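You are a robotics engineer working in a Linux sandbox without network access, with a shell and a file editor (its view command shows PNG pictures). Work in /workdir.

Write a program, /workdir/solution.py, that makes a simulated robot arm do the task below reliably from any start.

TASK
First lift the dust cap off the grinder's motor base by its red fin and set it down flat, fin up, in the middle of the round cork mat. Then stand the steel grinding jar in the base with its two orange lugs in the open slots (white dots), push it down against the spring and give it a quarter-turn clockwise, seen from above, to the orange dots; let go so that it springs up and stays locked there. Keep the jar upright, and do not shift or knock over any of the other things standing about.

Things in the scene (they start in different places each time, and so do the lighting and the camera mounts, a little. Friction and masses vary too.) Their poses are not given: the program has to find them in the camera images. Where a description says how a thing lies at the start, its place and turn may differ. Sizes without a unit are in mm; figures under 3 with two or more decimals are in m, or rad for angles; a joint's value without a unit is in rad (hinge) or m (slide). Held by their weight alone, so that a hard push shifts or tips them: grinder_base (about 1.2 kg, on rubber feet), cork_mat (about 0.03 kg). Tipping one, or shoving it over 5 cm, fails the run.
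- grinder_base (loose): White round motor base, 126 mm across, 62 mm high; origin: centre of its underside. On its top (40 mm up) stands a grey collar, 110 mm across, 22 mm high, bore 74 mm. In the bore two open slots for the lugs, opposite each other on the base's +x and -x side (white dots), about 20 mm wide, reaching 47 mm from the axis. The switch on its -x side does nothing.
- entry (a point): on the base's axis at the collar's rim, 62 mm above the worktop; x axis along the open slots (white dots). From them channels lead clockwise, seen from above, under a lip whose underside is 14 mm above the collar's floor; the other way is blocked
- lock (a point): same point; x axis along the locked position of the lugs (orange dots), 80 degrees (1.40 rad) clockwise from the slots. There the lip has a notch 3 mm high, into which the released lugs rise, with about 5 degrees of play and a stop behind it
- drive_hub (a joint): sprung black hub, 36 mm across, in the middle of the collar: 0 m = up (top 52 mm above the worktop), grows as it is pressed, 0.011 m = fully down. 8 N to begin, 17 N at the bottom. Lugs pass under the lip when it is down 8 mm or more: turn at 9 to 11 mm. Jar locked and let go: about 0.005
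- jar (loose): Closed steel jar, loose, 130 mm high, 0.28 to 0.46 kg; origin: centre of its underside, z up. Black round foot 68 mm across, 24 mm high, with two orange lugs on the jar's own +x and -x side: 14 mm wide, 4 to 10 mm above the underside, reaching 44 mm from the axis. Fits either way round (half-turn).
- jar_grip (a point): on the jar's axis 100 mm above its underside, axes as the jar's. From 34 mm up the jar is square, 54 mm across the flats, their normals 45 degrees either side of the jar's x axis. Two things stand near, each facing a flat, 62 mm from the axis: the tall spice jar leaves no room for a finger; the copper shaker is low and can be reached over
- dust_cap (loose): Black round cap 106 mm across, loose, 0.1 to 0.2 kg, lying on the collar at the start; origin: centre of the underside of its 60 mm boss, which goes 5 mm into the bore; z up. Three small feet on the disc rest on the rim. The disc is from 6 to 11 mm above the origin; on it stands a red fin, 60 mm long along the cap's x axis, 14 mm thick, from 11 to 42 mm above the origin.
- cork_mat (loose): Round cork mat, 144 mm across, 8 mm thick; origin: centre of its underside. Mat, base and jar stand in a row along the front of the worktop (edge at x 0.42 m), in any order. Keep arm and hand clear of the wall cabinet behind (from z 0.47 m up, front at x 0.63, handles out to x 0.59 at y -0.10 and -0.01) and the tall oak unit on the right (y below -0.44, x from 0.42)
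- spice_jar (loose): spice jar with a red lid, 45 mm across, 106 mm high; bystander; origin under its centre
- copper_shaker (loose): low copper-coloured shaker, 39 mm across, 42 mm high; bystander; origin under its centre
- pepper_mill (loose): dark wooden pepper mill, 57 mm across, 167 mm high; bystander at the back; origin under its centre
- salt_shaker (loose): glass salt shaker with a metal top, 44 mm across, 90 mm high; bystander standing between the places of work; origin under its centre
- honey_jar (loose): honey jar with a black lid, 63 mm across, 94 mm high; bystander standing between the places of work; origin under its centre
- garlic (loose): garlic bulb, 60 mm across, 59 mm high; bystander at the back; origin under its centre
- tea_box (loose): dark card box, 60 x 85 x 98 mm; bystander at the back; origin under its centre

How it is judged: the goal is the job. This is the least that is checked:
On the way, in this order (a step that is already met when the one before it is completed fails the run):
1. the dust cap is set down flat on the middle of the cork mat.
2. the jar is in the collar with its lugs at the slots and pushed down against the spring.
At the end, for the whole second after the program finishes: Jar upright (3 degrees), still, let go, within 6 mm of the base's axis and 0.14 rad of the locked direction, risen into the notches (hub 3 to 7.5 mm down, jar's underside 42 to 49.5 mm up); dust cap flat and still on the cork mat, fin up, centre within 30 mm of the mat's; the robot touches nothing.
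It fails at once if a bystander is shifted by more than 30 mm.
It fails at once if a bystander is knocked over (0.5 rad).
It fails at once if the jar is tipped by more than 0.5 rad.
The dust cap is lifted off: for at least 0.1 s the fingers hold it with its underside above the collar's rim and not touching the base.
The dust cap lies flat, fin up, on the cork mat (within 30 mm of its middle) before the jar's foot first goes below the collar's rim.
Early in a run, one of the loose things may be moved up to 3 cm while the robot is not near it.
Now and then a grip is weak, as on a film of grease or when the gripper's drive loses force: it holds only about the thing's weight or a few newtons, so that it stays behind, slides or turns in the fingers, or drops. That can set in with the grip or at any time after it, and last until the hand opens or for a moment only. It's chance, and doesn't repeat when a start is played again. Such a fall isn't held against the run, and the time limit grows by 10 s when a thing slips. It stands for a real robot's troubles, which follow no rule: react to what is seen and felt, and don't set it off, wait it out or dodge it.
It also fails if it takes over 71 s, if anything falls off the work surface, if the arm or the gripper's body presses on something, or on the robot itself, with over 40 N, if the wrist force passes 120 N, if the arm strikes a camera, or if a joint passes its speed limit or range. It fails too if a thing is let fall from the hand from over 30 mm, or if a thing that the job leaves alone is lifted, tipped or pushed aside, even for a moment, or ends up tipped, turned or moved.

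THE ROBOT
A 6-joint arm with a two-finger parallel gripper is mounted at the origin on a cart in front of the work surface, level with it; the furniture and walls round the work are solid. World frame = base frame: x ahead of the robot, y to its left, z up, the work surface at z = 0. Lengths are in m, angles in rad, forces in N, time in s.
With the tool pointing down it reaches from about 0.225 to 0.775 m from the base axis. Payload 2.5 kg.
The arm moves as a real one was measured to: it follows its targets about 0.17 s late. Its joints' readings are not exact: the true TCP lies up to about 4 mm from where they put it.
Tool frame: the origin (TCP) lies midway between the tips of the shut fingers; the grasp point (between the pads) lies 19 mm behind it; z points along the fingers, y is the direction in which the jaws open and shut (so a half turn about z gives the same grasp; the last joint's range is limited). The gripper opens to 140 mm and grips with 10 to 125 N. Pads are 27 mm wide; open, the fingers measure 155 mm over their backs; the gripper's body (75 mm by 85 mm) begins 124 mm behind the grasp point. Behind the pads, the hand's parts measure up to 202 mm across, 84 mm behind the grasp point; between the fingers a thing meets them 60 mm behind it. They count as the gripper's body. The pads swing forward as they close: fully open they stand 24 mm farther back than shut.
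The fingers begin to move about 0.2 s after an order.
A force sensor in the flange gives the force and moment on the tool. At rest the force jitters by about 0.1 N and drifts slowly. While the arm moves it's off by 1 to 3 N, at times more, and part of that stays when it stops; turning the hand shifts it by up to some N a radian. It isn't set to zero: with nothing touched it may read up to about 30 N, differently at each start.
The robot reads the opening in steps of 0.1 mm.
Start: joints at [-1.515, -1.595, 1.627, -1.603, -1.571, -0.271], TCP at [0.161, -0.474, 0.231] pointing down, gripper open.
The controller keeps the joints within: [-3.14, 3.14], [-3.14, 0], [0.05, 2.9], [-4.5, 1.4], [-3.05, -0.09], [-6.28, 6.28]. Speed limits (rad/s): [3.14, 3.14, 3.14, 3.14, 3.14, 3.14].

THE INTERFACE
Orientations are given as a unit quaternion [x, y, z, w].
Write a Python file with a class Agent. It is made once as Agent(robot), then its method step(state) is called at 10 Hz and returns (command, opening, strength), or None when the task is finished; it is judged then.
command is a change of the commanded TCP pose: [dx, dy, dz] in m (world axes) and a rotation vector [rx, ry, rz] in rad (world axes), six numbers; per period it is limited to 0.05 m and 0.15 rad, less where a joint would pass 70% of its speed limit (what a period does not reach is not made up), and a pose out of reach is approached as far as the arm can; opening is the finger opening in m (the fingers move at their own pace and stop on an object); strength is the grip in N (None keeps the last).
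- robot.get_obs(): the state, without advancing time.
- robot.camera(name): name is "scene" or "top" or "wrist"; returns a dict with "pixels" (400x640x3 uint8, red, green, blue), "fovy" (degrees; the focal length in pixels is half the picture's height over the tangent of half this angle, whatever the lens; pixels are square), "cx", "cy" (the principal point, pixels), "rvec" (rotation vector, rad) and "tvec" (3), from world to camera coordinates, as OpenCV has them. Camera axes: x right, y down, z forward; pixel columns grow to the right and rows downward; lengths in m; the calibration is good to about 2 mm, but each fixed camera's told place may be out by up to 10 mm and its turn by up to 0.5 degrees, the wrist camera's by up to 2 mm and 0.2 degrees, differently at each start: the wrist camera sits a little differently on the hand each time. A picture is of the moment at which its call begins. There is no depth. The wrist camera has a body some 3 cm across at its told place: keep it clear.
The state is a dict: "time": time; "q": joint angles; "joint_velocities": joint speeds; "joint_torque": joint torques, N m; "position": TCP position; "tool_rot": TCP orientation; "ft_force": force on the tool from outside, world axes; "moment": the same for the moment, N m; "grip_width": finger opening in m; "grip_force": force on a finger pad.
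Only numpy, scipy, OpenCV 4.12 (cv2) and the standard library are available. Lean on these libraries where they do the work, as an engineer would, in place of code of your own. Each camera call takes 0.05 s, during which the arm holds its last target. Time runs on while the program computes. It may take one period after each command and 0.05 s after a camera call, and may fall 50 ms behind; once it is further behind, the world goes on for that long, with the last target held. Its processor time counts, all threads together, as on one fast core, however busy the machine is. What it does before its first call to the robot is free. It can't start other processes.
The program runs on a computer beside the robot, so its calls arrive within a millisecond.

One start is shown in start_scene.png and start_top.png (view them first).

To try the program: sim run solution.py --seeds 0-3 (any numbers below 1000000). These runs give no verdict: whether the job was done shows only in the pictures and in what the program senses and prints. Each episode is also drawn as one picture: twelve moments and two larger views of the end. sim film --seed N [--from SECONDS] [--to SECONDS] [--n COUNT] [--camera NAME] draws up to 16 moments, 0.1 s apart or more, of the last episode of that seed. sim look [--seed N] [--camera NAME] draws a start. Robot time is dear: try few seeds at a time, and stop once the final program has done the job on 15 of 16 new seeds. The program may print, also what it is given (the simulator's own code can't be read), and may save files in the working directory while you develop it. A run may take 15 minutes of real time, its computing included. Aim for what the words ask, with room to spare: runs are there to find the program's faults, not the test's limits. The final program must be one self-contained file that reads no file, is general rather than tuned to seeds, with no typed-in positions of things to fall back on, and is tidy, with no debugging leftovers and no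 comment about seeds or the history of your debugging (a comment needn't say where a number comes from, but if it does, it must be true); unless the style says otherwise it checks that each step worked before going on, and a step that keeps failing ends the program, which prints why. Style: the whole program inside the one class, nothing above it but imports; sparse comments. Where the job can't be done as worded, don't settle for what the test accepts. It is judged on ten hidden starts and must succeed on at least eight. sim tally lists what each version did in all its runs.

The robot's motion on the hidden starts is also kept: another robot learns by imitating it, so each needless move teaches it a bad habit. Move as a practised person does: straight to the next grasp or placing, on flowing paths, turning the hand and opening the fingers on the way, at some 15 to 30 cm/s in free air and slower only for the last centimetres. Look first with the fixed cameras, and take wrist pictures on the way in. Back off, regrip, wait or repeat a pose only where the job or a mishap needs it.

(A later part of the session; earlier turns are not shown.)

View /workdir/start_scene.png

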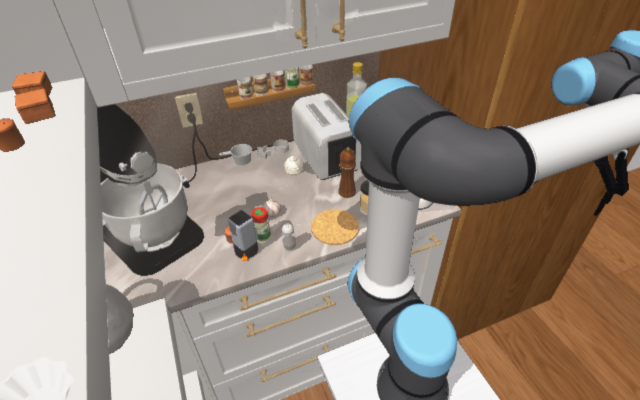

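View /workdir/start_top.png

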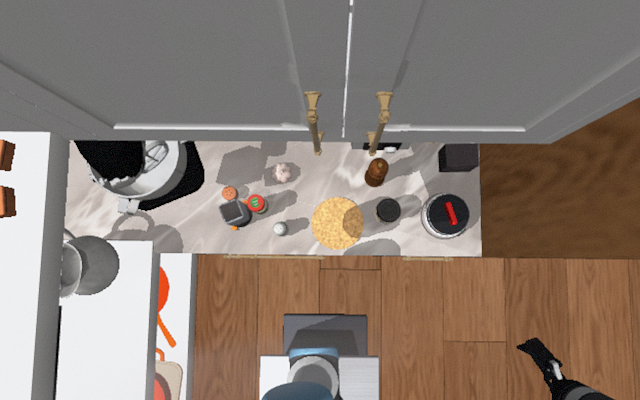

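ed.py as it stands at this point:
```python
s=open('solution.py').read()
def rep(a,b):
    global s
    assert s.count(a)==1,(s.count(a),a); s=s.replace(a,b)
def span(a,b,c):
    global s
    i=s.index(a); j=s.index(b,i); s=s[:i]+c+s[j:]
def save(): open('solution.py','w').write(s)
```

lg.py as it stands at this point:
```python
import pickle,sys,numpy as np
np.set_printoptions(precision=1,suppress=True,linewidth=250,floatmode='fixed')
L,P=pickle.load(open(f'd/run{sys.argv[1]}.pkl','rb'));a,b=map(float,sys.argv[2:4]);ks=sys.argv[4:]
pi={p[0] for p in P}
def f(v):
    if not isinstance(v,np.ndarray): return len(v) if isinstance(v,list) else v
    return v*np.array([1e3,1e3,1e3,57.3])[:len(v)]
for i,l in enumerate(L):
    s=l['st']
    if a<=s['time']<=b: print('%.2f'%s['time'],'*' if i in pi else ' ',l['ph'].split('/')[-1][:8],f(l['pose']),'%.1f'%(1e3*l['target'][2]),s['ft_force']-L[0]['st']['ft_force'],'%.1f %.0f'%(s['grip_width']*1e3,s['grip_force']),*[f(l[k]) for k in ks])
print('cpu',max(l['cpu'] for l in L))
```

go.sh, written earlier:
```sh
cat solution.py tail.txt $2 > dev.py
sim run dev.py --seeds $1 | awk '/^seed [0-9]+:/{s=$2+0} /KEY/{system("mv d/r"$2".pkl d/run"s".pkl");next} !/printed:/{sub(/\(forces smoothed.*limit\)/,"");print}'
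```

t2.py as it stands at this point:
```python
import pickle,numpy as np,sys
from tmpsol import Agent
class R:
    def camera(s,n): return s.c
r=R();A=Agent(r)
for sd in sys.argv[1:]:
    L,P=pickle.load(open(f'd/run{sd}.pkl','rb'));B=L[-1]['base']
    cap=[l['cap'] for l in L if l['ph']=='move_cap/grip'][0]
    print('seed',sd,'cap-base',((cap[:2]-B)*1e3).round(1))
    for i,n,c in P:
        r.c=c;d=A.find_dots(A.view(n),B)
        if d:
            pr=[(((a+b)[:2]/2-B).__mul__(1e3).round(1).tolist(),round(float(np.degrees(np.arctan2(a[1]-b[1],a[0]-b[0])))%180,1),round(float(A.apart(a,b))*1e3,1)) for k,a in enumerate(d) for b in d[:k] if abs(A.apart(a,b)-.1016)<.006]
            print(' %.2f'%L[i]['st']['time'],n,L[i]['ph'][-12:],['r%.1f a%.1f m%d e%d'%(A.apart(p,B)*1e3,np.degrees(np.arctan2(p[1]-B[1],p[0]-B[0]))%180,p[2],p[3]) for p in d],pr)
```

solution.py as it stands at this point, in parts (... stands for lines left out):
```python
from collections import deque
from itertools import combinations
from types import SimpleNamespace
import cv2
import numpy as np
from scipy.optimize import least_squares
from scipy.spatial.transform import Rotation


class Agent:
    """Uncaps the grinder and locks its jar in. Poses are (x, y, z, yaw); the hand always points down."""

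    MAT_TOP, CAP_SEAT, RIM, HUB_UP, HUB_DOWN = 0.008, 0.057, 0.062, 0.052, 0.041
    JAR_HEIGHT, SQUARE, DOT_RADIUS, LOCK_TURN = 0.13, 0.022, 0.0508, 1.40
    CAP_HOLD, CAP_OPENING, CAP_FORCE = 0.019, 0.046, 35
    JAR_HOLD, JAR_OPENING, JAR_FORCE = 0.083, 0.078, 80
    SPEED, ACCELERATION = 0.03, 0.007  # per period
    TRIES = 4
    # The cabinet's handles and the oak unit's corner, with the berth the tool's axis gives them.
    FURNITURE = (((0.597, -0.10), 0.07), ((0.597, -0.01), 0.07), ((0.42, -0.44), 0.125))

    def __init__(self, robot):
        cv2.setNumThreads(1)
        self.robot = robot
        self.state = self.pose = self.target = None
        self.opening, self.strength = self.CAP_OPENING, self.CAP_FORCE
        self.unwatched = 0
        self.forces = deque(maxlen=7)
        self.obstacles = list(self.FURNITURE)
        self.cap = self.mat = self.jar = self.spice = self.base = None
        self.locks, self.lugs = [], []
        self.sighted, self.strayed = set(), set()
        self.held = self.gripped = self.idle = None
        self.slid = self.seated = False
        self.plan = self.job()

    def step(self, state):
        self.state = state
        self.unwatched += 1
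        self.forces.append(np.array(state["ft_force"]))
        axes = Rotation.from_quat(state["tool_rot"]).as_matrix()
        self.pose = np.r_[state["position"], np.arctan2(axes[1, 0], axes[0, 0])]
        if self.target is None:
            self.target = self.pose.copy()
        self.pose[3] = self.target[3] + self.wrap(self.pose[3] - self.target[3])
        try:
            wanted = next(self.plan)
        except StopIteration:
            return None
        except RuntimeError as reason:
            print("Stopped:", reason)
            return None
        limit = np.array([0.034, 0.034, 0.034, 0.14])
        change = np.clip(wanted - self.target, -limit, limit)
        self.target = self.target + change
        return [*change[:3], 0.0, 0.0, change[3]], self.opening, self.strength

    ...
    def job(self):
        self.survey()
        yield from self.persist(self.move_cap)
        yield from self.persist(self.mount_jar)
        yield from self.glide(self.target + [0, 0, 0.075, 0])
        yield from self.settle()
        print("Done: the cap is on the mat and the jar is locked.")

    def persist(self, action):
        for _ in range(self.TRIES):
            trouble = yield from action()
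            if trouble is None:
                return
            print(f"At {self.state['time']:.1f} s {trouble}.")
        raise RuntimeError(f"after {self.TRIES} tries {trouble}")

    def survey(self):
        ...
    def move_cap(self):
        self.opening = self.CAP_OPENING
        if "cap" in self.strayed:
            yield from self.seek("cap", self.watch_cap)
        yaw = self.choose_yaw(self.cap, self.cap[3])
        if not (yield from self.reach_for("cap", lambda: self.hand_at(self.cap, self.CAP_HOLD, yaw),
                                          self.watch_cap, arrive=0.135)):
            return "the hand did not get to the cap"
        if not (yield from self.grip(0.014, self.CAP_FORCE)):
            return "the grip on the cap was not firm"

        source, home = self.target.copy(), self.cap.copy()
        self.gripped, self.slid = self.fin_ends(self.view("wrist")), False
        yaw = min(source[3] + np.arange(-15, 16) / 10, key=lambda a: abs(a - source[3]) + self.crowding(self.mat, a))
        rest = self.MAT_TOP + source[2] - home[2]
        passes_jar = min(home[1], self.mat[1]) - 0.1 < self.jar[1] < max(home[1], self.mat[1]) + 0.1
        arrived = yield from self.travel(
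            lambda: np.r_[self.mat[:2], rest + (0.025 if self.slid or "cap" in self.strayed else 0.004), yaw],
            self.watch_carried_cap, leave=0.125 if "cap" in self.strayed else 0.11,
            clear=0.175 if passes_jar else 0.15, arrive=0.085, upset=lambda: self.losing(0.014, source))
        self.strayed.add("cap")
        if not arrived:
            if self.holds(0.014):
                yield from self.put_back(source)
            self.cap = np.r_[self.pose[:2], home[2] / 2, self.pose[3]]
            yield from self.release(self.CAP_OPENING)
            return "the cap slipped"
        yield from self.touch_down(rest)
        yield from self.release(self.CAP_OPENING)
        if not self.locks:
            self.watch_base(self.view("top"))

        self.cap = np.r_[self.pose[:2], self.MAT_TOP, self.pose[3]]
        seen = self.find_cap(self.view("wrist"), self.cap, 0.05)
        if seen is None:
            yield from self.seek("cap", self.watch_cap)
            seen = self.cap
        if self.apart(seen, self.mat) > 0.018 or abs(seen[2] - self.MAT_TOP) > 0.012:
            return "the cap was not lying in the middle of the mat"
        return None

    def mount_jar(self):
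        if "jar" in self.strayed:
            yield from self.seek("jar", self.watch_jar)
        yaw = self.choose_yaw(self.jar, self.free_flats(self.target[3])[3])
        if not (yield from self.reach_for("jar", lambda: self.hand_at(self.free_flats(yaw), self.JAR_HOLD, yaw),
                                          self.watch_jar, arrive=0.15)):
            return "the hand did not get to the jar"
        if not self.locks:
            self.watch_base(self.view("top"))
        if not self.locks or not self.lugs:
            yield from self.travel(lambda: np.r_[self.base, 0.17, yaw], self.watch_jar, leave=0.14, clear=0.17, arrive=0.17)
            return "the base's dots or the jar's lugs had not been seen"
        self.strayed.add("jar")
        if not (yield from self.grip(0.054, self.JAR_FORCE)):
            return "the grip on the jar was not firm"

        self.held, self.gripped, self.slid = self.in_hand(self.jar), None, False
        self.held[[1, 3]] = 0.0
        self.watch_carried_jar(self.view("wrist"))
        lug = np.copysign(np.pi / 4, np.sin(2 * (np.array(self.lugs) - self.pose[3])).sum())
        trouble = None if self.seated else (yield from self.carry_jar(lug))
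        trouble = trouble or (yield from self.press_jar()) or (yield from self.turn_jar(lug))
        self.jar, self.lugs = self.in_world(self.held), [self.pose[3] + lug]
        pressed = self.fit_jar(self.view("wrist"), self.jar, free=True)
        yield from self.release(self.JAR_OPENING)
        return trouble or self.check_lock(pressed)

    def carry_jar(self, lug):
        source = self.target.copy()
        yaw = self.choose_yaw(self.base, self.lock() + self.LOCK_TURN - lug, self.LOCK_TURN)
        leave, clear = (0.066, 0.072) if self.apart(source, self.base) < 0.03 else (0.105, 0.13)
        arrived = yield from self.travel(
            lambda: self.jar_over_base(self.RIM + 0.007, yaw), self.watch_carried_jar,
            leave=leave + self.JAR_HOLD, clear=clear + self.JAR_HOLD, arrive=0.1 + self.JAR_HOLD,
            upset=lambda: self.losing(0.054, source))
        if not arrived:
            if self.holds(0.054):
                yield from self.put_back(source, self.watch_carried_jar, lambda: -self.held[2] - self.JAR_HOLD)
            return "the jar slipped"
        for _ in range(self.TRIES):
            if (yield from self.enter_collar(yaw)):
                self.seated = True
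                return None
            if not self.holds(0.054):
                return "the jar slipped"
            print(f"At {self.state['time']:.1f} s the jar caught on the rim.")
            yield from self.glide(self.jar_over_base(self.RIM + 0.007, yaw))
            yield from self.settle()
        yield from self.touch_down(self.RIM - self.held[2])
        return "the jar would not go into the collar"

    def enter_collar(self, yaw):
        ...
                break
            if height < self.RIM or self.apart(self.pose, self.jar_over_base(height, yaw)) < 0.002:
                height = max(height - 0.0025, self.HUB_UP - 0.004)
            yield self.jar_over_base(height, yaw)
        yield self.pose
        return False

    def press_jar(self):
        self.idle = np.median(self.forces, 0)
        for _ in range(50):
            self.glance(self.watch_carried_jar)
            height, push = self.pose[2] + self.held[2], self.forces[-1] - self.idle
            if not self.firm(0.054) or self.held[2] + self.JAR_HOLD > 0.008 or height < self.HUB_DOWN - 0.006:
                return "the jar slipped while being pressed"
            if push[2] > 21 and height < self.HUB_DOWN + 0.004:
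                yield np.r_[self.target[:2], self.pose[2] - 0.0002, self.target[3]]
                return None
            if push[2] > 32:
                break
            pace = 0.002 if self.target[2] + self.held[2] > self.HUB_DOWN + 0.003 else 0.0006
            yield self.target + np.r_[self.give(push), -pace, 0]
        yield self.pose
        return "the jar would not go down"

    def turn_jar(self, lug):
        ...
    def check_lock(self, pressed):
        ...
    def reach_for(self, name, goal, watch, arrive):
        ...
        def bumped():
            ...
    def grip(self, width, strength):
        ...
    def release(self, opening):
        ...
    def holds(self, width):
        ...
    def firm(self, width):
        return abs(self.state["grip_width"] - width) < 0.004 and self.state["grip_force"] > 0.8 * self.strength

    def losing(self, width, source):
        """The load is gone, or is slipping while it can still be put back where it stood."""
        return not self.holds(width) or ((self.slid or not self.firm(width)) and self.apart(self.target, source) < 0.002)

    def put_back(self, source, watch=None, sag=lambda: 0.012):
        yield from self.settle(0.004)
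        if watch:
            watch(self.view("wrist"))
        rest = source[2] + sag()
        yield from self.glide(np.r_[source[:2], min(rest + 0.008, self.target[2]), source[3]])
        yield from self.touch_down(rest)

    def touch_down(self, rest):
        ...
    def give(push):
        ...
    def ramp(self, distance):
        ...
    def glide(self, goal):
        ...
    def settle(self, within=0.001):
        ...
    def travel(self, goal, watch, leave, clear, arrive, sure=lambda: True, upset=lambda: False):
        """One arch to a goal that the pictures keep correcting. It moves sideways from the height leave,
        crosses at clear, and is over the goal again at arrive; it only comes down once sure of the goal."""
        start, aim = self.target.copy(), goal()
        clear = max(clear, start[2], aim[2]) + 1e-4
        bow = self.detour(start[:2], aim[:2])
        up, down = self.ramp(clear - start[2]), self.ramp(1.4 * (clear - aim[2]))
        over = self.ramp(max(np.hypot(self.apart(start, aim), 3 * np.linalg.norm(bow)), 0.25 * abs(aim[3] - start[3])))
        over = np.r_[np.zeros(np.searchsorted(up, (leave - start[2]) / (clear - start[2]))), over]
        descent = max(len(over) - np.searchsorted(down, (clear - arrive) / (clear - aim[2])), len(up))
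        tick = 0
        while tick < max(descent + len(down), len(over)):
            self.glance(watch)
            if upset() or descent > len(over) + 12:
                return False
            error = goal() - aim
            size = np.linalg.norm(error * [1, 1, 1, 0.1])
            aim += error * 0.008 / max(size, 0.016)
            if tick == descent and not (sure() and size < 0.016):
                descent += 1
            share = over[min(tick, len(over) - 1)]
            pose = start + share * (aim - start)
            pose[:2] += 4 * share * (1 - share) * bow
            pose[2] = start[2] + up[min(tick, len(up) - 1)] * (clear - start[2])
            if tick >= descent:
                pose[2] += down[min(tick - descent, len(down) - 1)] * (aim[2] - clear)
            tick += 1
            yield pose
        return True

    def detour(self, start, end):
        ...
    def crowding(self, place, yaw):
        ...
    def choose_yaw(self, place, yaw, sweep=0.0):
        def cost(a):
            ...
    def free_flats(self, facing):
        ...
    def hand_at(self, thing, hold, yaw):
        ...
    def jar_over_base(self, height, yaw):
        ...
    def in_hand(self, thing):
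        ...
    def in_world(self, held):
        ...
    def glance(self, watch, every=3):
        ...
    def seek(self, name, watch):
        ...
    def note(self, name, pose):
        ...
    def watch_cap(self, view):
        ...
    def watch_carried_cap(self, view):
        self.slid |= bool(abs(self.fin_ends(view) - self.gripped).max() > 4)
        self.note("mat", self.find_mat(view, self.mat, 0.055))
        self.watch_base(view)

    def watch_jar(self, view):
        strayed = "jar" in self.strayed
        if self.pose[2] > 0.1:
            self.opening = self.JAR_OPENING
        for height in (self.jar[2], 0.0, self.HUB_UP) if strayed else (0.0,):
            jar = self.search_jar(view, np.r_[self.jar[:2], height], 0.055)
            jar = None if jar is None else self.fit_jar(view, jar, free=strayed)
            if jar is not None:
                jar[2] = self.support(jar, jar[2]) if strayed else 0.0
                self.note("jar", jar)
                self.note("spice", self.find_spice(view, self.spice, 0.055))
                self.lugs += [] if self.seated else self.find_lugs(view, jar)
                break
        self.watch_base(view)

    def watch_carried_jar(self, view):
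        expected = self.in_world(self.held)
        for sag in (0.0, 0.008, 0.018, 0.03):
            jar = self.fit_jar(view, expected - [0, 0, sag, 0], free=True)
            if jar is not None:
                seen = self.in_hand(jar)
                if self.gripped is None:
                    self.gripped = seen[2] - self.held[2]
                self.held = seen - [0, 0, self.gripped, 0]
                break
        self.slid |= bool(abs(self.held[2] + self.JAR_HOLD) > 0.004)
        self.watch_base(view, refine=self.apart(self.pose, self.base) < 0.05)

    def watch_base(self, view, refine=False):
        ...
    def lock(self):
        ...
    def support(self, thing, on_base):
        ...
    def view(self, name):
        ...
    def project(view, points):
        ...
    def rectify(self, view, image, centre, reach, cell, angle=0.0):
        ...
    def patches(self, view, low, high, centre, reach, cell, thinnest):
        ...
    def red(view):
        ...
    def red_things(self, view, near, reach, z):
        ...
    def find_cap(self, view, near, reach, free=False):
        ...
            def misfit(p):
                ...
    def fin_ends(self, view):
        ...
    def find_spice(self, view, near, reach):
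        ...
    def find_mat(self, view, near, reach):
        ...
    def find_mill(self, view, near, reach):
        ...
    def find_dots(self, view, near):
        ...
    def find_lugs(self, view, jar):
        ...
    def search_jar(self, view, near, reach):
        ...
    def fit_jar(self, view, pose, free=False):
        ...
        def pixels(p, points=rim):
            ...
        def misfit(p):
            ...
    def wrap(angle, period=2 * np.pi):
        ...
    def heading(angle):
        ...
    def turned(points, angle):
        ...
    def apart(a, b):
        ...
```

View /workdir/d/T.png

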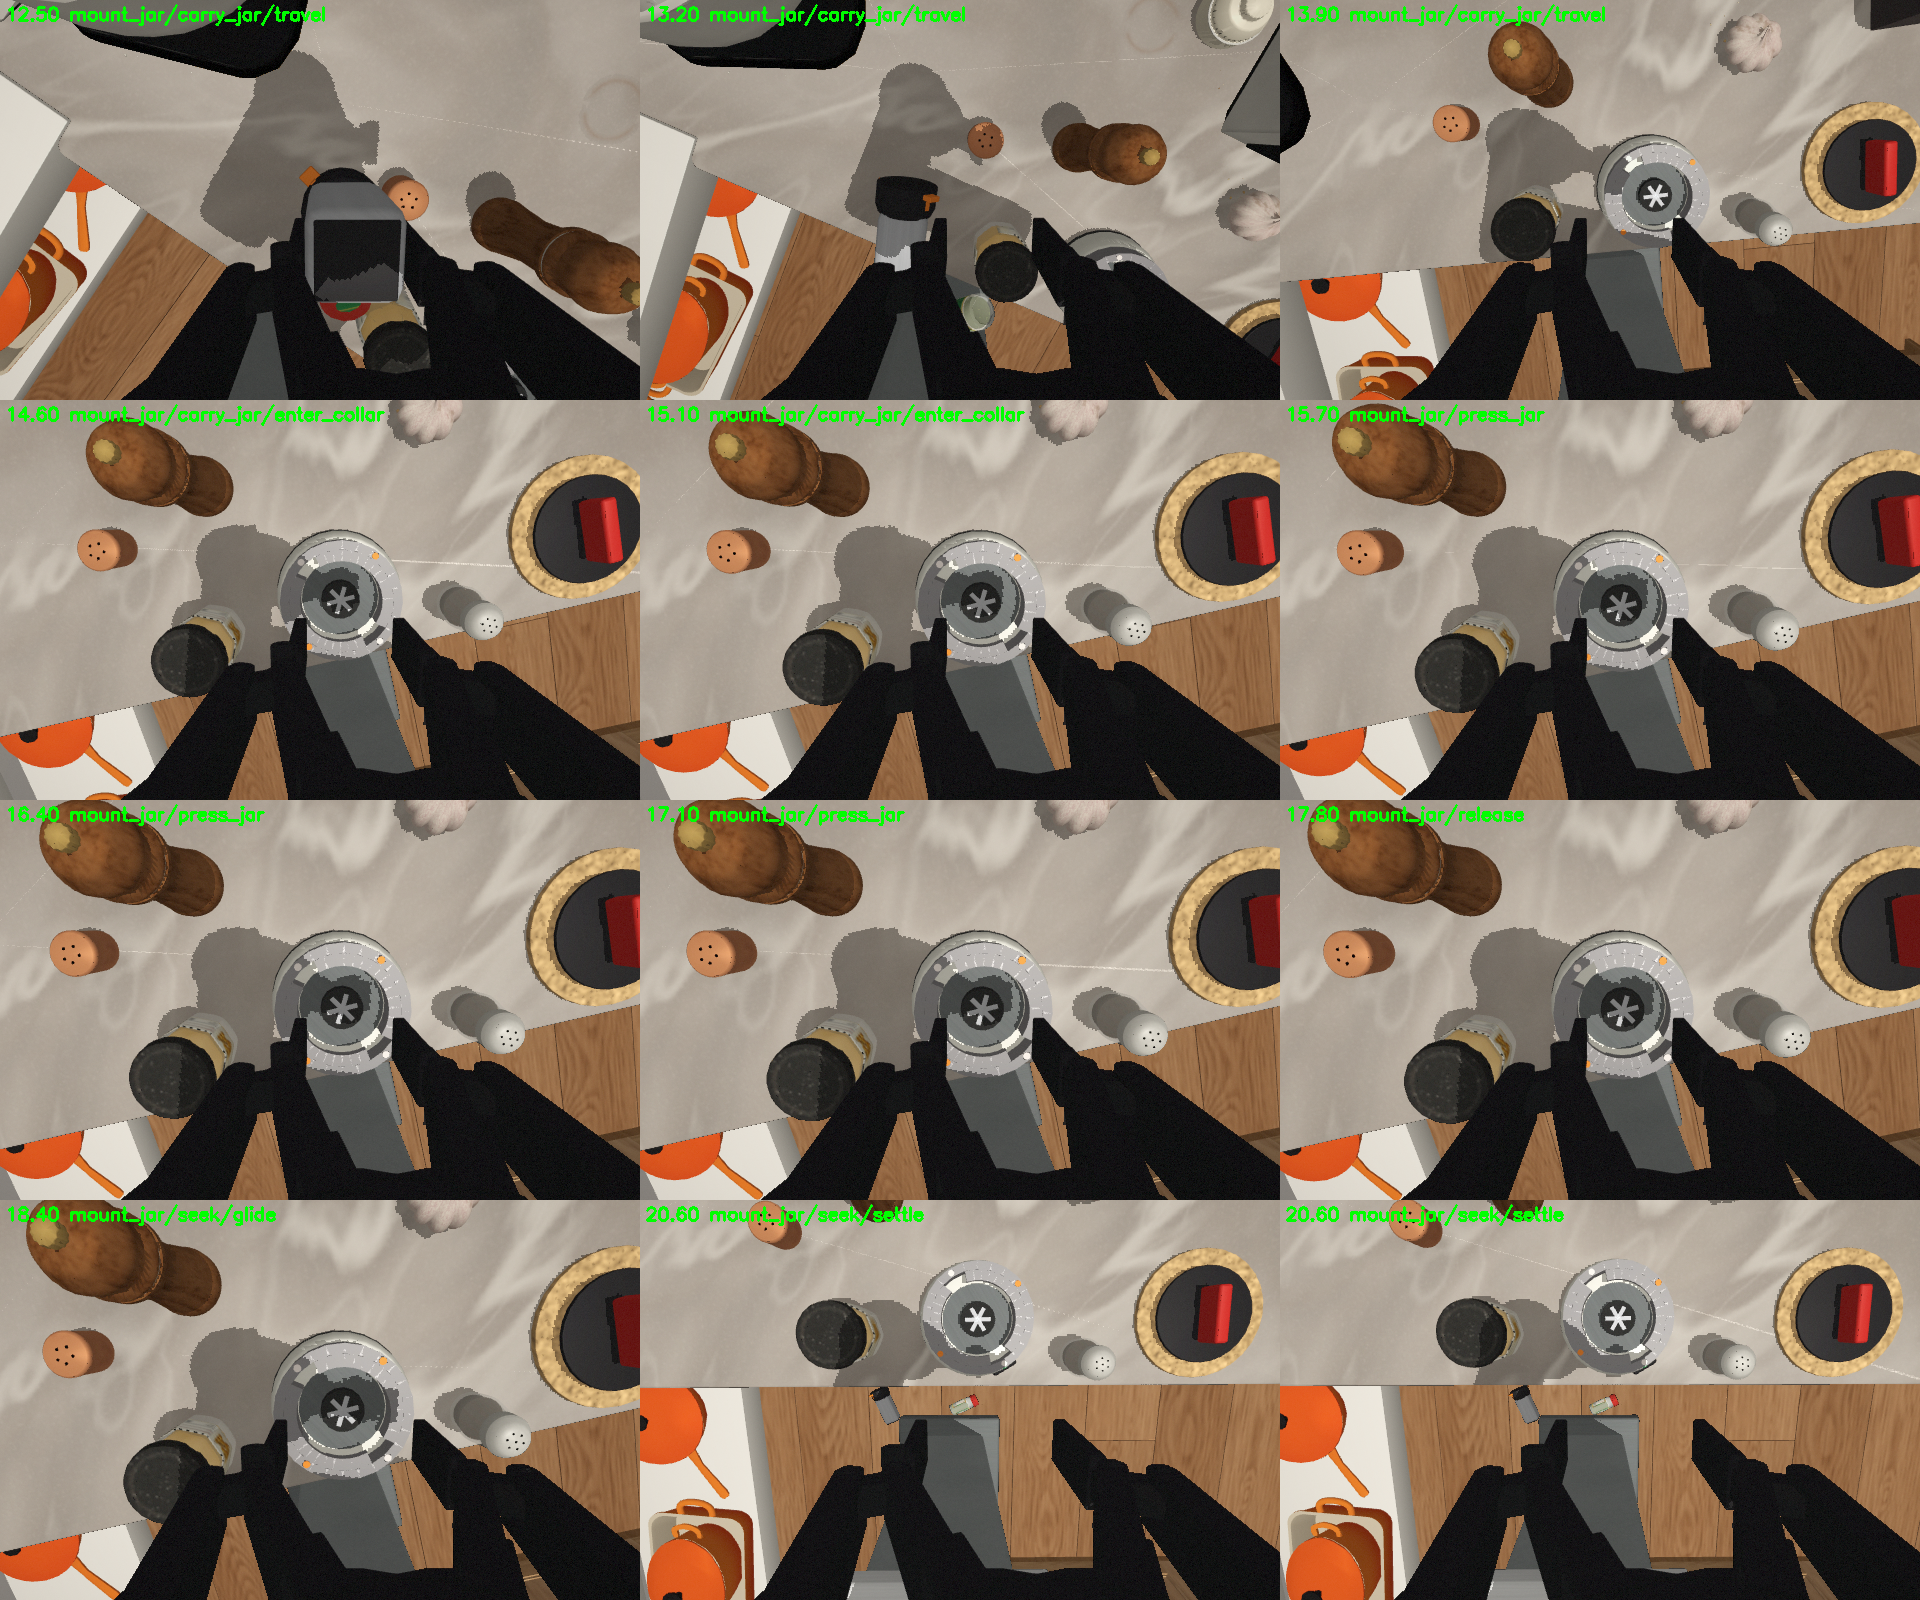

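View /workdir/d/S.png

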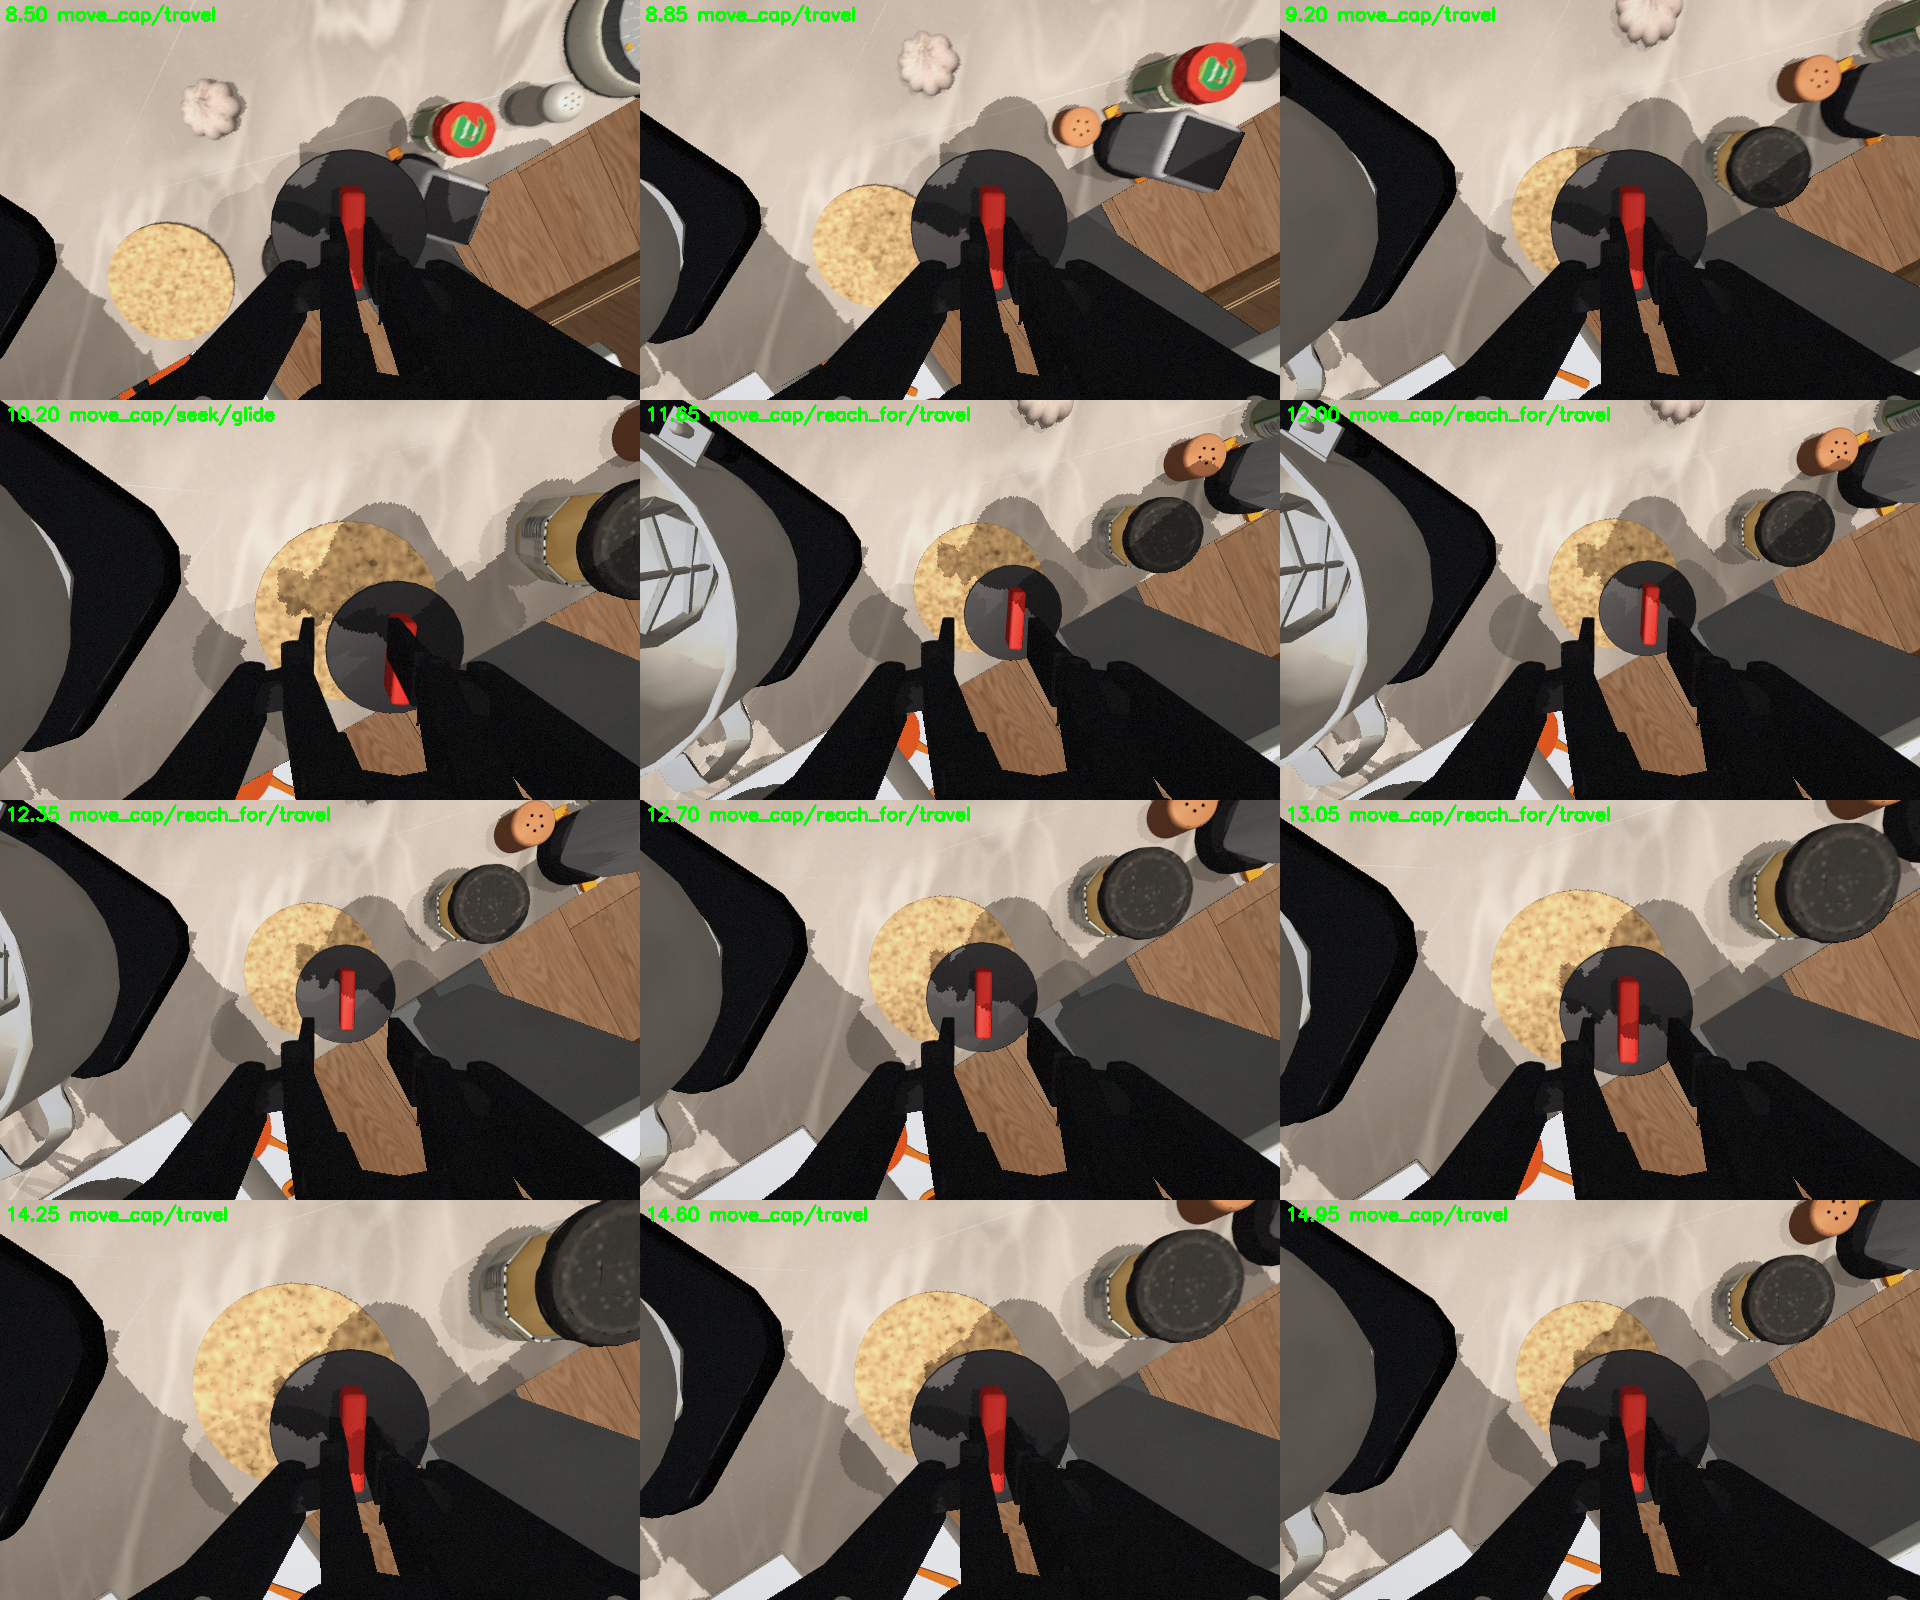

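```bash
cd /workdir; python3 - <<'E'
from ed import *
rep('''        limit = np.array([0.034, 0.034, 0.034, 0.14])
        change = np.clip(wanted - self.target, -limit, limit)
''','''        change = wanted - self.target
        change /= max(1.0, np.linalg.norm(change[:3]) / 0.049, abs(change[3]) / 0.145)
''')
rep('''            if upset() or descent > len(over) + 12:
                return False''','''            if upset() or descent > len(over) + 12:
                while self.target[2] < self.pose[2]:
                    yield np.r_[self.target[:2], self.pose[2] + 0.004, self.target[3]]
                return False''')
rep("self.apart(self.target, source) < 0.002)","self.apart(self.target, source) < 0.035)")
rep('''sag=lambda: 0.012):
''','''sag=lambda: 0.012):
        yield np.r_[source[:2], self.target[2], source[3]]
''')
span('        passes_jar =','        self.strayed.add("cap")','''        if self.apart(home, self.mat) < 0.06:
            leave, clear = source[2] + 0.012, source[2] + 0.03
        else:
            passes_jar = min(home[1], self.mat[1]) - 0.1 < self.jar[1] < max(home[1], self.mat[1]) + 0.1
            clear = 0.175 if passes_jar else 0.15
            leave = 0.11 if self.apart(home, self.base) < 0.02 else clear - 0.02
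        arrived = yield from self.travel(
            lambda: np.r_[self.mat[:2], rest + (0.022 if self.slid else 0.004), yaw], self.watch_carried_cap,
            leave, clear, arrive=min(0.085, leave), upset=lambda: self.losing(0.014, source))
''')
span('        for _ in range(self.TRIES):\n            if (yield from self.enter_collar','    def press_jar','''        # A jar that has swung in the fingers has its foot off along the hand's x axis.
        for lean in (0.0, 0.003, -0.003, 0.006, -0.006):
            if (yield from self.enter_collar(yaw, np.r_[lean * self.heading(yaw), 0, 0])):
                self.seated = True
                return "the jar needed a fresh grip" if self.slid or lean else None
            if not self.holds(0.054):
                return "the jar slipped"
            print(f"At {self.state['time']:.1f} s the jar caught on the rim.")
            yield from self.glide(self.jar_over_base(self.RIM + 0.007, yaw))
            yield from self.settle()
        raise RuntimeError("the jar does not go into the collar")

    def enter_collar(self, yaw, offset):
        idle, height = np.median(self.forces, 0), self.RIM + 0.007
        for _ in range(30):
            self.glance(self.watch_carried_jar, 2)
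            if not self.holds(0.054):
                break
            if self.pose[2] + self.held[2] < self.HUB_UP + 0.003:
                return True
            if self.forces[-1][2] - idle[2] > 10:
                break
            if height < self.RIM or self.apart(self.pose, self.jar_over_base(height, yaw) + offset) < 0.002:
                height = max(height - 0.0025, self.HUB_UP - 0.004)
            yield self.jar_over_base(height, yaw) + offset
        yield self.pose
        return False

''')
rep("        for _ in range(50):\n","        for _ in range(50):\n")
save()
import re
s=open('solution.py').read()
s=s.replace("(0.054","(self.JAR_WIDTH").replace("(0.014","(self.FIN_WIDTH")
s=s.replace("CAP_HOLD, CAP_OPENING, CAP_FORCE = ","FIN_WIDTH, CAP_HOLD, CAP_OPENING, CAP_FORCE = 0.014, ").replace("JAR_HOLD, JAR_OPENING, JAR_FORCE = ","JAR_WIDTH, JAR_HOLD, JAR_OPENING, JAR_FORCE = 0.054, ")
open('solution.py','w').write(s)
E
cat > t3.py <<'E'
import pickle,numpy as np,sys,glob
from solution import Agent
class R:
    def camera(s,n): return s.c
r=R();A=Agent(r)
for sd in sys.argv[1:]:
    L,P=pickle.load(open(f'd/run{sd}.pkl','rb'));E=[];J=[];C=[];V=[];B=[]
    for i,n,c in P:
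        if n!='wrist' or i>=len(L): continue
        l=L[i];r.c=c;v=A.view(n);A.pose=l['pose']
        if l['ph']=='move_cap/travel':
            E.append(A.fin_ends(v)); V.append(v.hsv[200:260,352:358].reshape(-1,3).min(0))
        if 'carry_jar' in l['ph'] or 'press' in l['ph']:
            j=A.fit_jar(v,A.in_world(l['held']),True);J.append(np.full(4,np.nan) if j is None else A.in_hand(j))
        if 'enter' in l['ph']: B.append(any(abs(A.apart(d,l['base'])-.0508)<.002 for d in A.find_dots(v,l['base'])))
        if l['ph']=='move_cap/reach_for/travel' and A.apart(l['pose'],l['cap'])<.03: C.append(A.find_cap(v,l['cap'],.06) is not None)
    J=np.array(J)
    print(sd,'fin',abs(np.array(E)-E[0]).max(0),'minSV',np.min(V,0)[1:],'jar miss',np.isnan(J[:,0]).sum(),'/',len(J),((np.nanmax(J,0)-np.nanmin(J,0))*1e3).round(1)[:3],'cap',sum(C),len(C),'dot',sum(B),len(B))
E
python3 t3.py 0 1 2 5 6 7 12 15 20 27 33 36 100 101 102 103 104 105; python3 lg.py 8 3.3 5.8 slid
```

```text
0 fin [0 0] minSV [177 132] jar miss 0 / 19 [0.3 0.1 0.9] cap 3 3 dot 3 3
1 fin [0 0] minSV [182 149] jar miss 0 / 19 [0.5 0.1 1.8] cap 2 2 dot 4 4
2 fin [0 0] minSV [170 107] jar miss 0 / 17 [0.4 0.2 0.7] cap 3 3 dot 4 4
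5 fin [0 0] minSV [176 148] jar miss 0 / 18 [0.2 0.2 0.7] cap 2 2 dot 4 4
6 fin [0 0] minSV [171 151] jar miss 0 / 17 [0.2 0.1 0.6] cap 2 2 dot 4 4
7 fin [0 0] minSV [182 111] jar miss 0 / 18 [0.2 0.2 0.7] cap 4 4 dot 4 4
12 fin [0 0] minSV [168 157] jar miss 0 / 19 [0.2 0.2 1.3] cap 2 2 dot 3 3
15 fin [0 0] minSV [163 144] jar miss 0 / 17 [0.2 0.2 0.6] cap 2 2 dot 3 3
20 fin [1 0] minSV [182 205] jar miss 0 / 16 [0.3 0.1 0.9] cap 2 2 dot 3 3
27 fin [0 0] minSV [114  50] jar miss 0 / 18 [0.3 0.2 1.6] cap 3 3 dot 3 3
33 fin [0 0] minSV [188 156] jar miss 0 / 17 [0.4 0.3 1.4] cap 3 3 dot 4 4
36 fin [0 0] minSV [192 141] jar miss 0 / 21 [0.2 0.2 0.6] cap 3 3 dot 4 4
100 fin [1 1] minSV [179 111] jar miss 0 / 18 [0.2 0.2 0.4] cap 4 4 dot 4 4
101 fin [0 0] minSV [185 136] jar miss 0 / 17 [0.4 0.2 0.6] cap 2 2 dot 4 4
102 fin [0 0] minSV [140 129] jar miss 0 / 20 [0.2 0.2 1. ] cap 3 3 dot 4 4
103 fin [0 1] minSV [171  95] jar miss 0 / 17 [0.3 0.1 0.7] cap 2 2 dot 4 4
104 fin [0 0] minSV [166 132] jar miss 0 / 19 [0.2 0.2 0.3] cap 2 2 dot 4 4
105 fin [0 1] minSV [0 7] jar miss 0 / 20 [0.2 0.1 0.6] cap 2 2 dot 4 4
3.30 * travel [ 488.6 -301.0   76.1  -31.3] 79.0 [2.8 0.6 3.0] 12.4 37 False
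3.45   travel [ 488.6 -301.0   76.3  -31.3] 88.3 [ 3.4 -0.3 -1.3] 12.4 36 False
3.55   settle [ 488.4 -300.9   78.2  -31.3] 88.3 [ 3.1 -0.4 -1.5] 13.8 6 False
3.65   settle [ 488.5 -301.0   83.7  -31.3] 88.3 [ 3.3 -0.0 -0.1] 13.8 5 False
3.75   glide [ 488.6 -301.1   86.8  -31.3] 88.3 [ 3.7 -0.2 -0.9] 13.8 5 False
3.85   touch_do [ 488.5 -301.0   87.8  -31.3] 87.5 [ 3.3 -0.3 -1.0] 13.8 4 False
3.95   touch_do [ 488.5 -301.0   88.1  -31.3] 86.7 [ 3.4  0.2 -0.8] 13.8 4 False
4.05   touch_do [ 488.5 -301.1   87.8  -31.3] 85.9 [2.9 0.1 0.1] 13.8 5 False
4.15   touch_do [ 488.5 -301.0   87.2  -31.3] 85.1 [ 2.4 -0.4 -0.1] 13.8 5 False
4.25   touch_do [ 488.5 -301.0   86.4  -31.3] 84.3 [ 3.0 -0.1  0.2] 13.8 5 False
4.35   touch_do [ 488.5 -301.0   85.6  -31.3] 83.5 [2.8 0.2 0.5] 13.8 5 False
4.45   touch_do [ 488.5 -301.1   84.8  -31.3] 82.7 [ 3.3 -0.2  0.5] 13.8 5 False
4.55   touch_do [ 488.5 -301.0   84.0  -31.3] 81.9 [ 2.6 -0.1  0.8] 13.8 5 False
4.65   touch_do [ 488.5 -301.0   83.2  -31.3] 81.1 [ 2.5 -0.3  1.0] 13.8 6 False
4.75   touch_do [ 488.5 -301.0   82.4  -31.3] 80.3 [2.9 0.1 0.8] 13.8 6 False
4.85   touch_do [ 488.5 -301.0   81.6  -31.3] 79.5 [3.0 0.2 1.0] 13.8 6 False
4.95   touch_do [ 488.5 -301.0   80.8  -31.3] 78.7 [2.9 0.1 0.7] 13.8 6 False
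5.05   touch_do [ 488.5 -301.0   80.0  -31.3] 77.9 [ 2.4 -0.2  1.1] 13.8 6 False
5.15   touch_do [ 488.5 -301.0   79.2  -31.3] 79.2 [ 3.3 -0.6  1.2] 13.8 5 False
5.25   release [ 488.5 -301.0   78.6  -31.3] 79.2 [ 3.1 -0.3  1.2] 13.8 5 False
5.35   release [ 488.5 -301.0   78.8  -31.3] 79.2 [ 2.8 -0.6 -0.0] 13.8 5 False
5.45   release [ 488.5 -301.0   79.0  -31.3] 79.2 [ 3.1 -0.3  0.4] 13.8 5 False
5.55   release [ 488.5 -301.0   79.2  -31.3] 79.2 [3.6 0.0 0.8] 36.1 0 False
5.65   glide [ 488.5 -301.0   79.2  -31.3] 79.2 [3.2 0.0 0.2] 46.0 0 False
5.75 * glide [ 488.5 -301.0   79.2  -31.3] 77.6 [ 3.4 -0.2  0.5] 46.0 0 False
cpu 0.02541259899999998
```

```bash
cd /workdir; python3 - <<'E'
from ed import *
rep("sag=lambda: 0.012","sag=lambda: 0.008")
rep("TRIES = 4","TRIES = 5")
rep("[0, 0, 0.075, 0]","[0, 0, 0.065, 0]")
rep("        self.held = self.gripped = self.idle = None\n","        self.held = self.fin_rows = self.idle = None\n        self.height_error = 0.0\n")
rep("self.gripped, self.slid = self.fin_ends","self.fin_rows, self.slid = self.fin_ends")
rep("self.fin_ends(view) - self.gripped","self.fin_ends(view) - self.fin_rows")
span("        self.held, self.gripped, self.slid","        lug = np.copy",'''        seen = self.fit_jar(self.view("wrist"), self.jar, free=True)
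        if seen is not None:
            self.height_error = seen[2] - self.jar[2]
            self.jar = seen - [0, 0, self.height_error, 0]
        self.held, self.slid = self.in_hand(self.jar), False
''')
span("                seen = self.in_hand(jar)","                break\n        self.slid",'''                self.held = self.in_hand(jar - [0, 0, self.height_error, 0])
''')
rep("                jar[2] = self.support(jar, jar[2])","                jar[2] -= self.height_error\n                jar[2] = self.support(jar, jar[2])")
rep("height < self.HUB_DOWN + 0.004","height < self.HUB_DOWN + 0.005")
save()
E
cat >> inj.txt <<'E'
_C[17]=('carry_jar','s.pose[2]>.09',.0535,9,False)
_C[18]=('none','0',0,0,False)
def _job(s,h,y):
    return _A.jar_over_base(s,h,y)+(np.r_[.005*s.heading(y),0,0] if s.sd==18 else 0)
Agent.jar_over_base=_job
_C[16]=('mount_jar/grip','st["grip_width"]<.06',.0542,.5,True)
_C[13]=('carry_jar','s.apart(s.pose,s.base)<.15',.0539,.25,True)
E
bash go.sh 13,14,16,17,18 inj.txt; python3 au.py 13 14 16 17 18 9
```

View /workdir/d/T.png

```text
seed 13: ran (23.2 s)
  peaks : {'wrist_N': 22.31, 'joint_speed': 0.47}
    case ('carry_jar', 's.apart(s.pose,s.base)<.15', 0.0539, 0.25, True)
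    inject 14.35
    lock rise 6.1 z 48.1 yaw 0.001 off 1.5 locks 6 sd 0.001
    Done: the cap is on the mat and the jar is locked.
seed 14: ran (37.15 s)
  peaks : {'wrist_N': 20.81, 'joint_speed': 0.4}
    case ('move_cap/travel', 's.pose[2]>.12', 0.01395, 9, True)
    inject 4.4
    At 11.1 s the cap was not lying in the middle of the mat.
    At 18.2 s the cap slipped.
    lock rise 3.5 z 46.4 yaw 0.013 off 3.9 locks 1 sd 0.000
    Done: the cap is on the mat and the jar is locked.
seed 16: ran (25.8 s)
  peaks : {'wrist_N': 27.04, 'joint_speed': 0.41}
    case ('mount_jar/grip', 'st["grip_width"]<.06', 0.0542, 0.5, True)
    inject 12.65
    At 14.1 s the jar slipped.
    lock rise 5.6 z 49.6 yaw 0.001 off 2.0 locks 6 sd 0.001
    Done: the cap is on the mat and the jar is locked.
seed 17: ran (26.45 s)
  peaks : {'wrist_N': 22.04, 'joint_speed': 0.3}
    case ('carry_jar', 's.pose[2]>.09', 0.0535, 9, False)
    inject 12.65
    At 15.9 s the jar slipped.
    lock rise 5.7 z 49.0 yaw 0.001 off 2.3 locks 5 sd 0.000
    Done: the cap is on the mat and the jar is locked.
seed 18: ran (26.2 s)
  peaks : {'wrist_N': 25.84, 'joint_speed': 0.3}
    case ('none', '0', 0, 0, False)
    At 15.5 s the jar caught on the rim.
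    At 16.9 s the jar caught on the rim.
    At 19.0 s the jar needed a fresh grip.
    lock rise 5.8 z 49.2 yaw -0.000 off 3.7 locks 5 sd 0.000
    Done: the cap is on the mat and the jar is locked.
seed 13 drawn, picture: /workdir/pics/film_72_13.png
seed 14 drawn, picture: /workdir/pics/film_72_14.png
seed 16 drawn, picture: /workdir/pics/film_72_16.png
seed 17 drawn, picture: /workdir/pics/film_72_17.png
seed 18 drawn, picture: /workdir/pics/film_72_18.png
5 run
13 travel Fxy 5.94 tq0 5.1 tq4 0.3 | lat enter 1.06 press 5.78 turn 3.28 Mz 0.35 Fz 16.0 vmax 0.28 weak [] moved [-10.2  -1.9] [-14. -30.] [-12.7  -3.9] [-12.7  -3.4] cpu 0.03
14 travel Fxy 3.74 tq0 5.1 tq4 0.3 | lat enter 0.94 press 5.28 turn 2.59 Mz 0.08 Fz 14.8 vmax 0.28 weak [] moved [-0.4 -5.7] [ 20. -14.] [ 1.5 -9.4] [ 0.2 -7.5] cpu 0.03
16 travel Fxy 4.85 tq0 5.17 tq4 0.42 | lat enter 0.94 press 5.71 turn 4.68 Mz 0.07 Fz 15.6 vmax 0.28 weak [] moved [ 6.8 11.8] [ 2. -4.] [ 2.8 11.6] [ 3.3 12.3] cpu 0.03
17 travel Fxy 4.2 tq0 5.05 tq4 0.27 | lat enter 1.06 press 5.71 turn 2.95 Mz 0.37 Fz 15.3 vmax 0.28 weak [13.  17.6 15.3 18.5] moved [11.5 -2.4] [ 10. -18.] [11.8 -2.9] [10.6 -2.7] cpu 0.03
18 travel Fxy 5.46 tq0 5.03 tq4 0.3 | lat enter 3.64 press 5.27 turn 3.25 Mz 0.25 Fz 15.6 vmax 0.31 weak [] moved [-3.7 -7. ] [-4. 24.] [-4.8 -3.6] [-4.7 -4.5] cpu 0.03
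9 travel Fxy 4.98 tq0 4.88 tq4 0.23 | lat enter None press 6.04 turn 4.36 Mz 0.14 Fz 11.7 vmax 0.27 weak [] moved [-11.5  -0.6] [10.  6.] [-13.4  -1. ] [-13.6  -0. ] cpu 0.03
```

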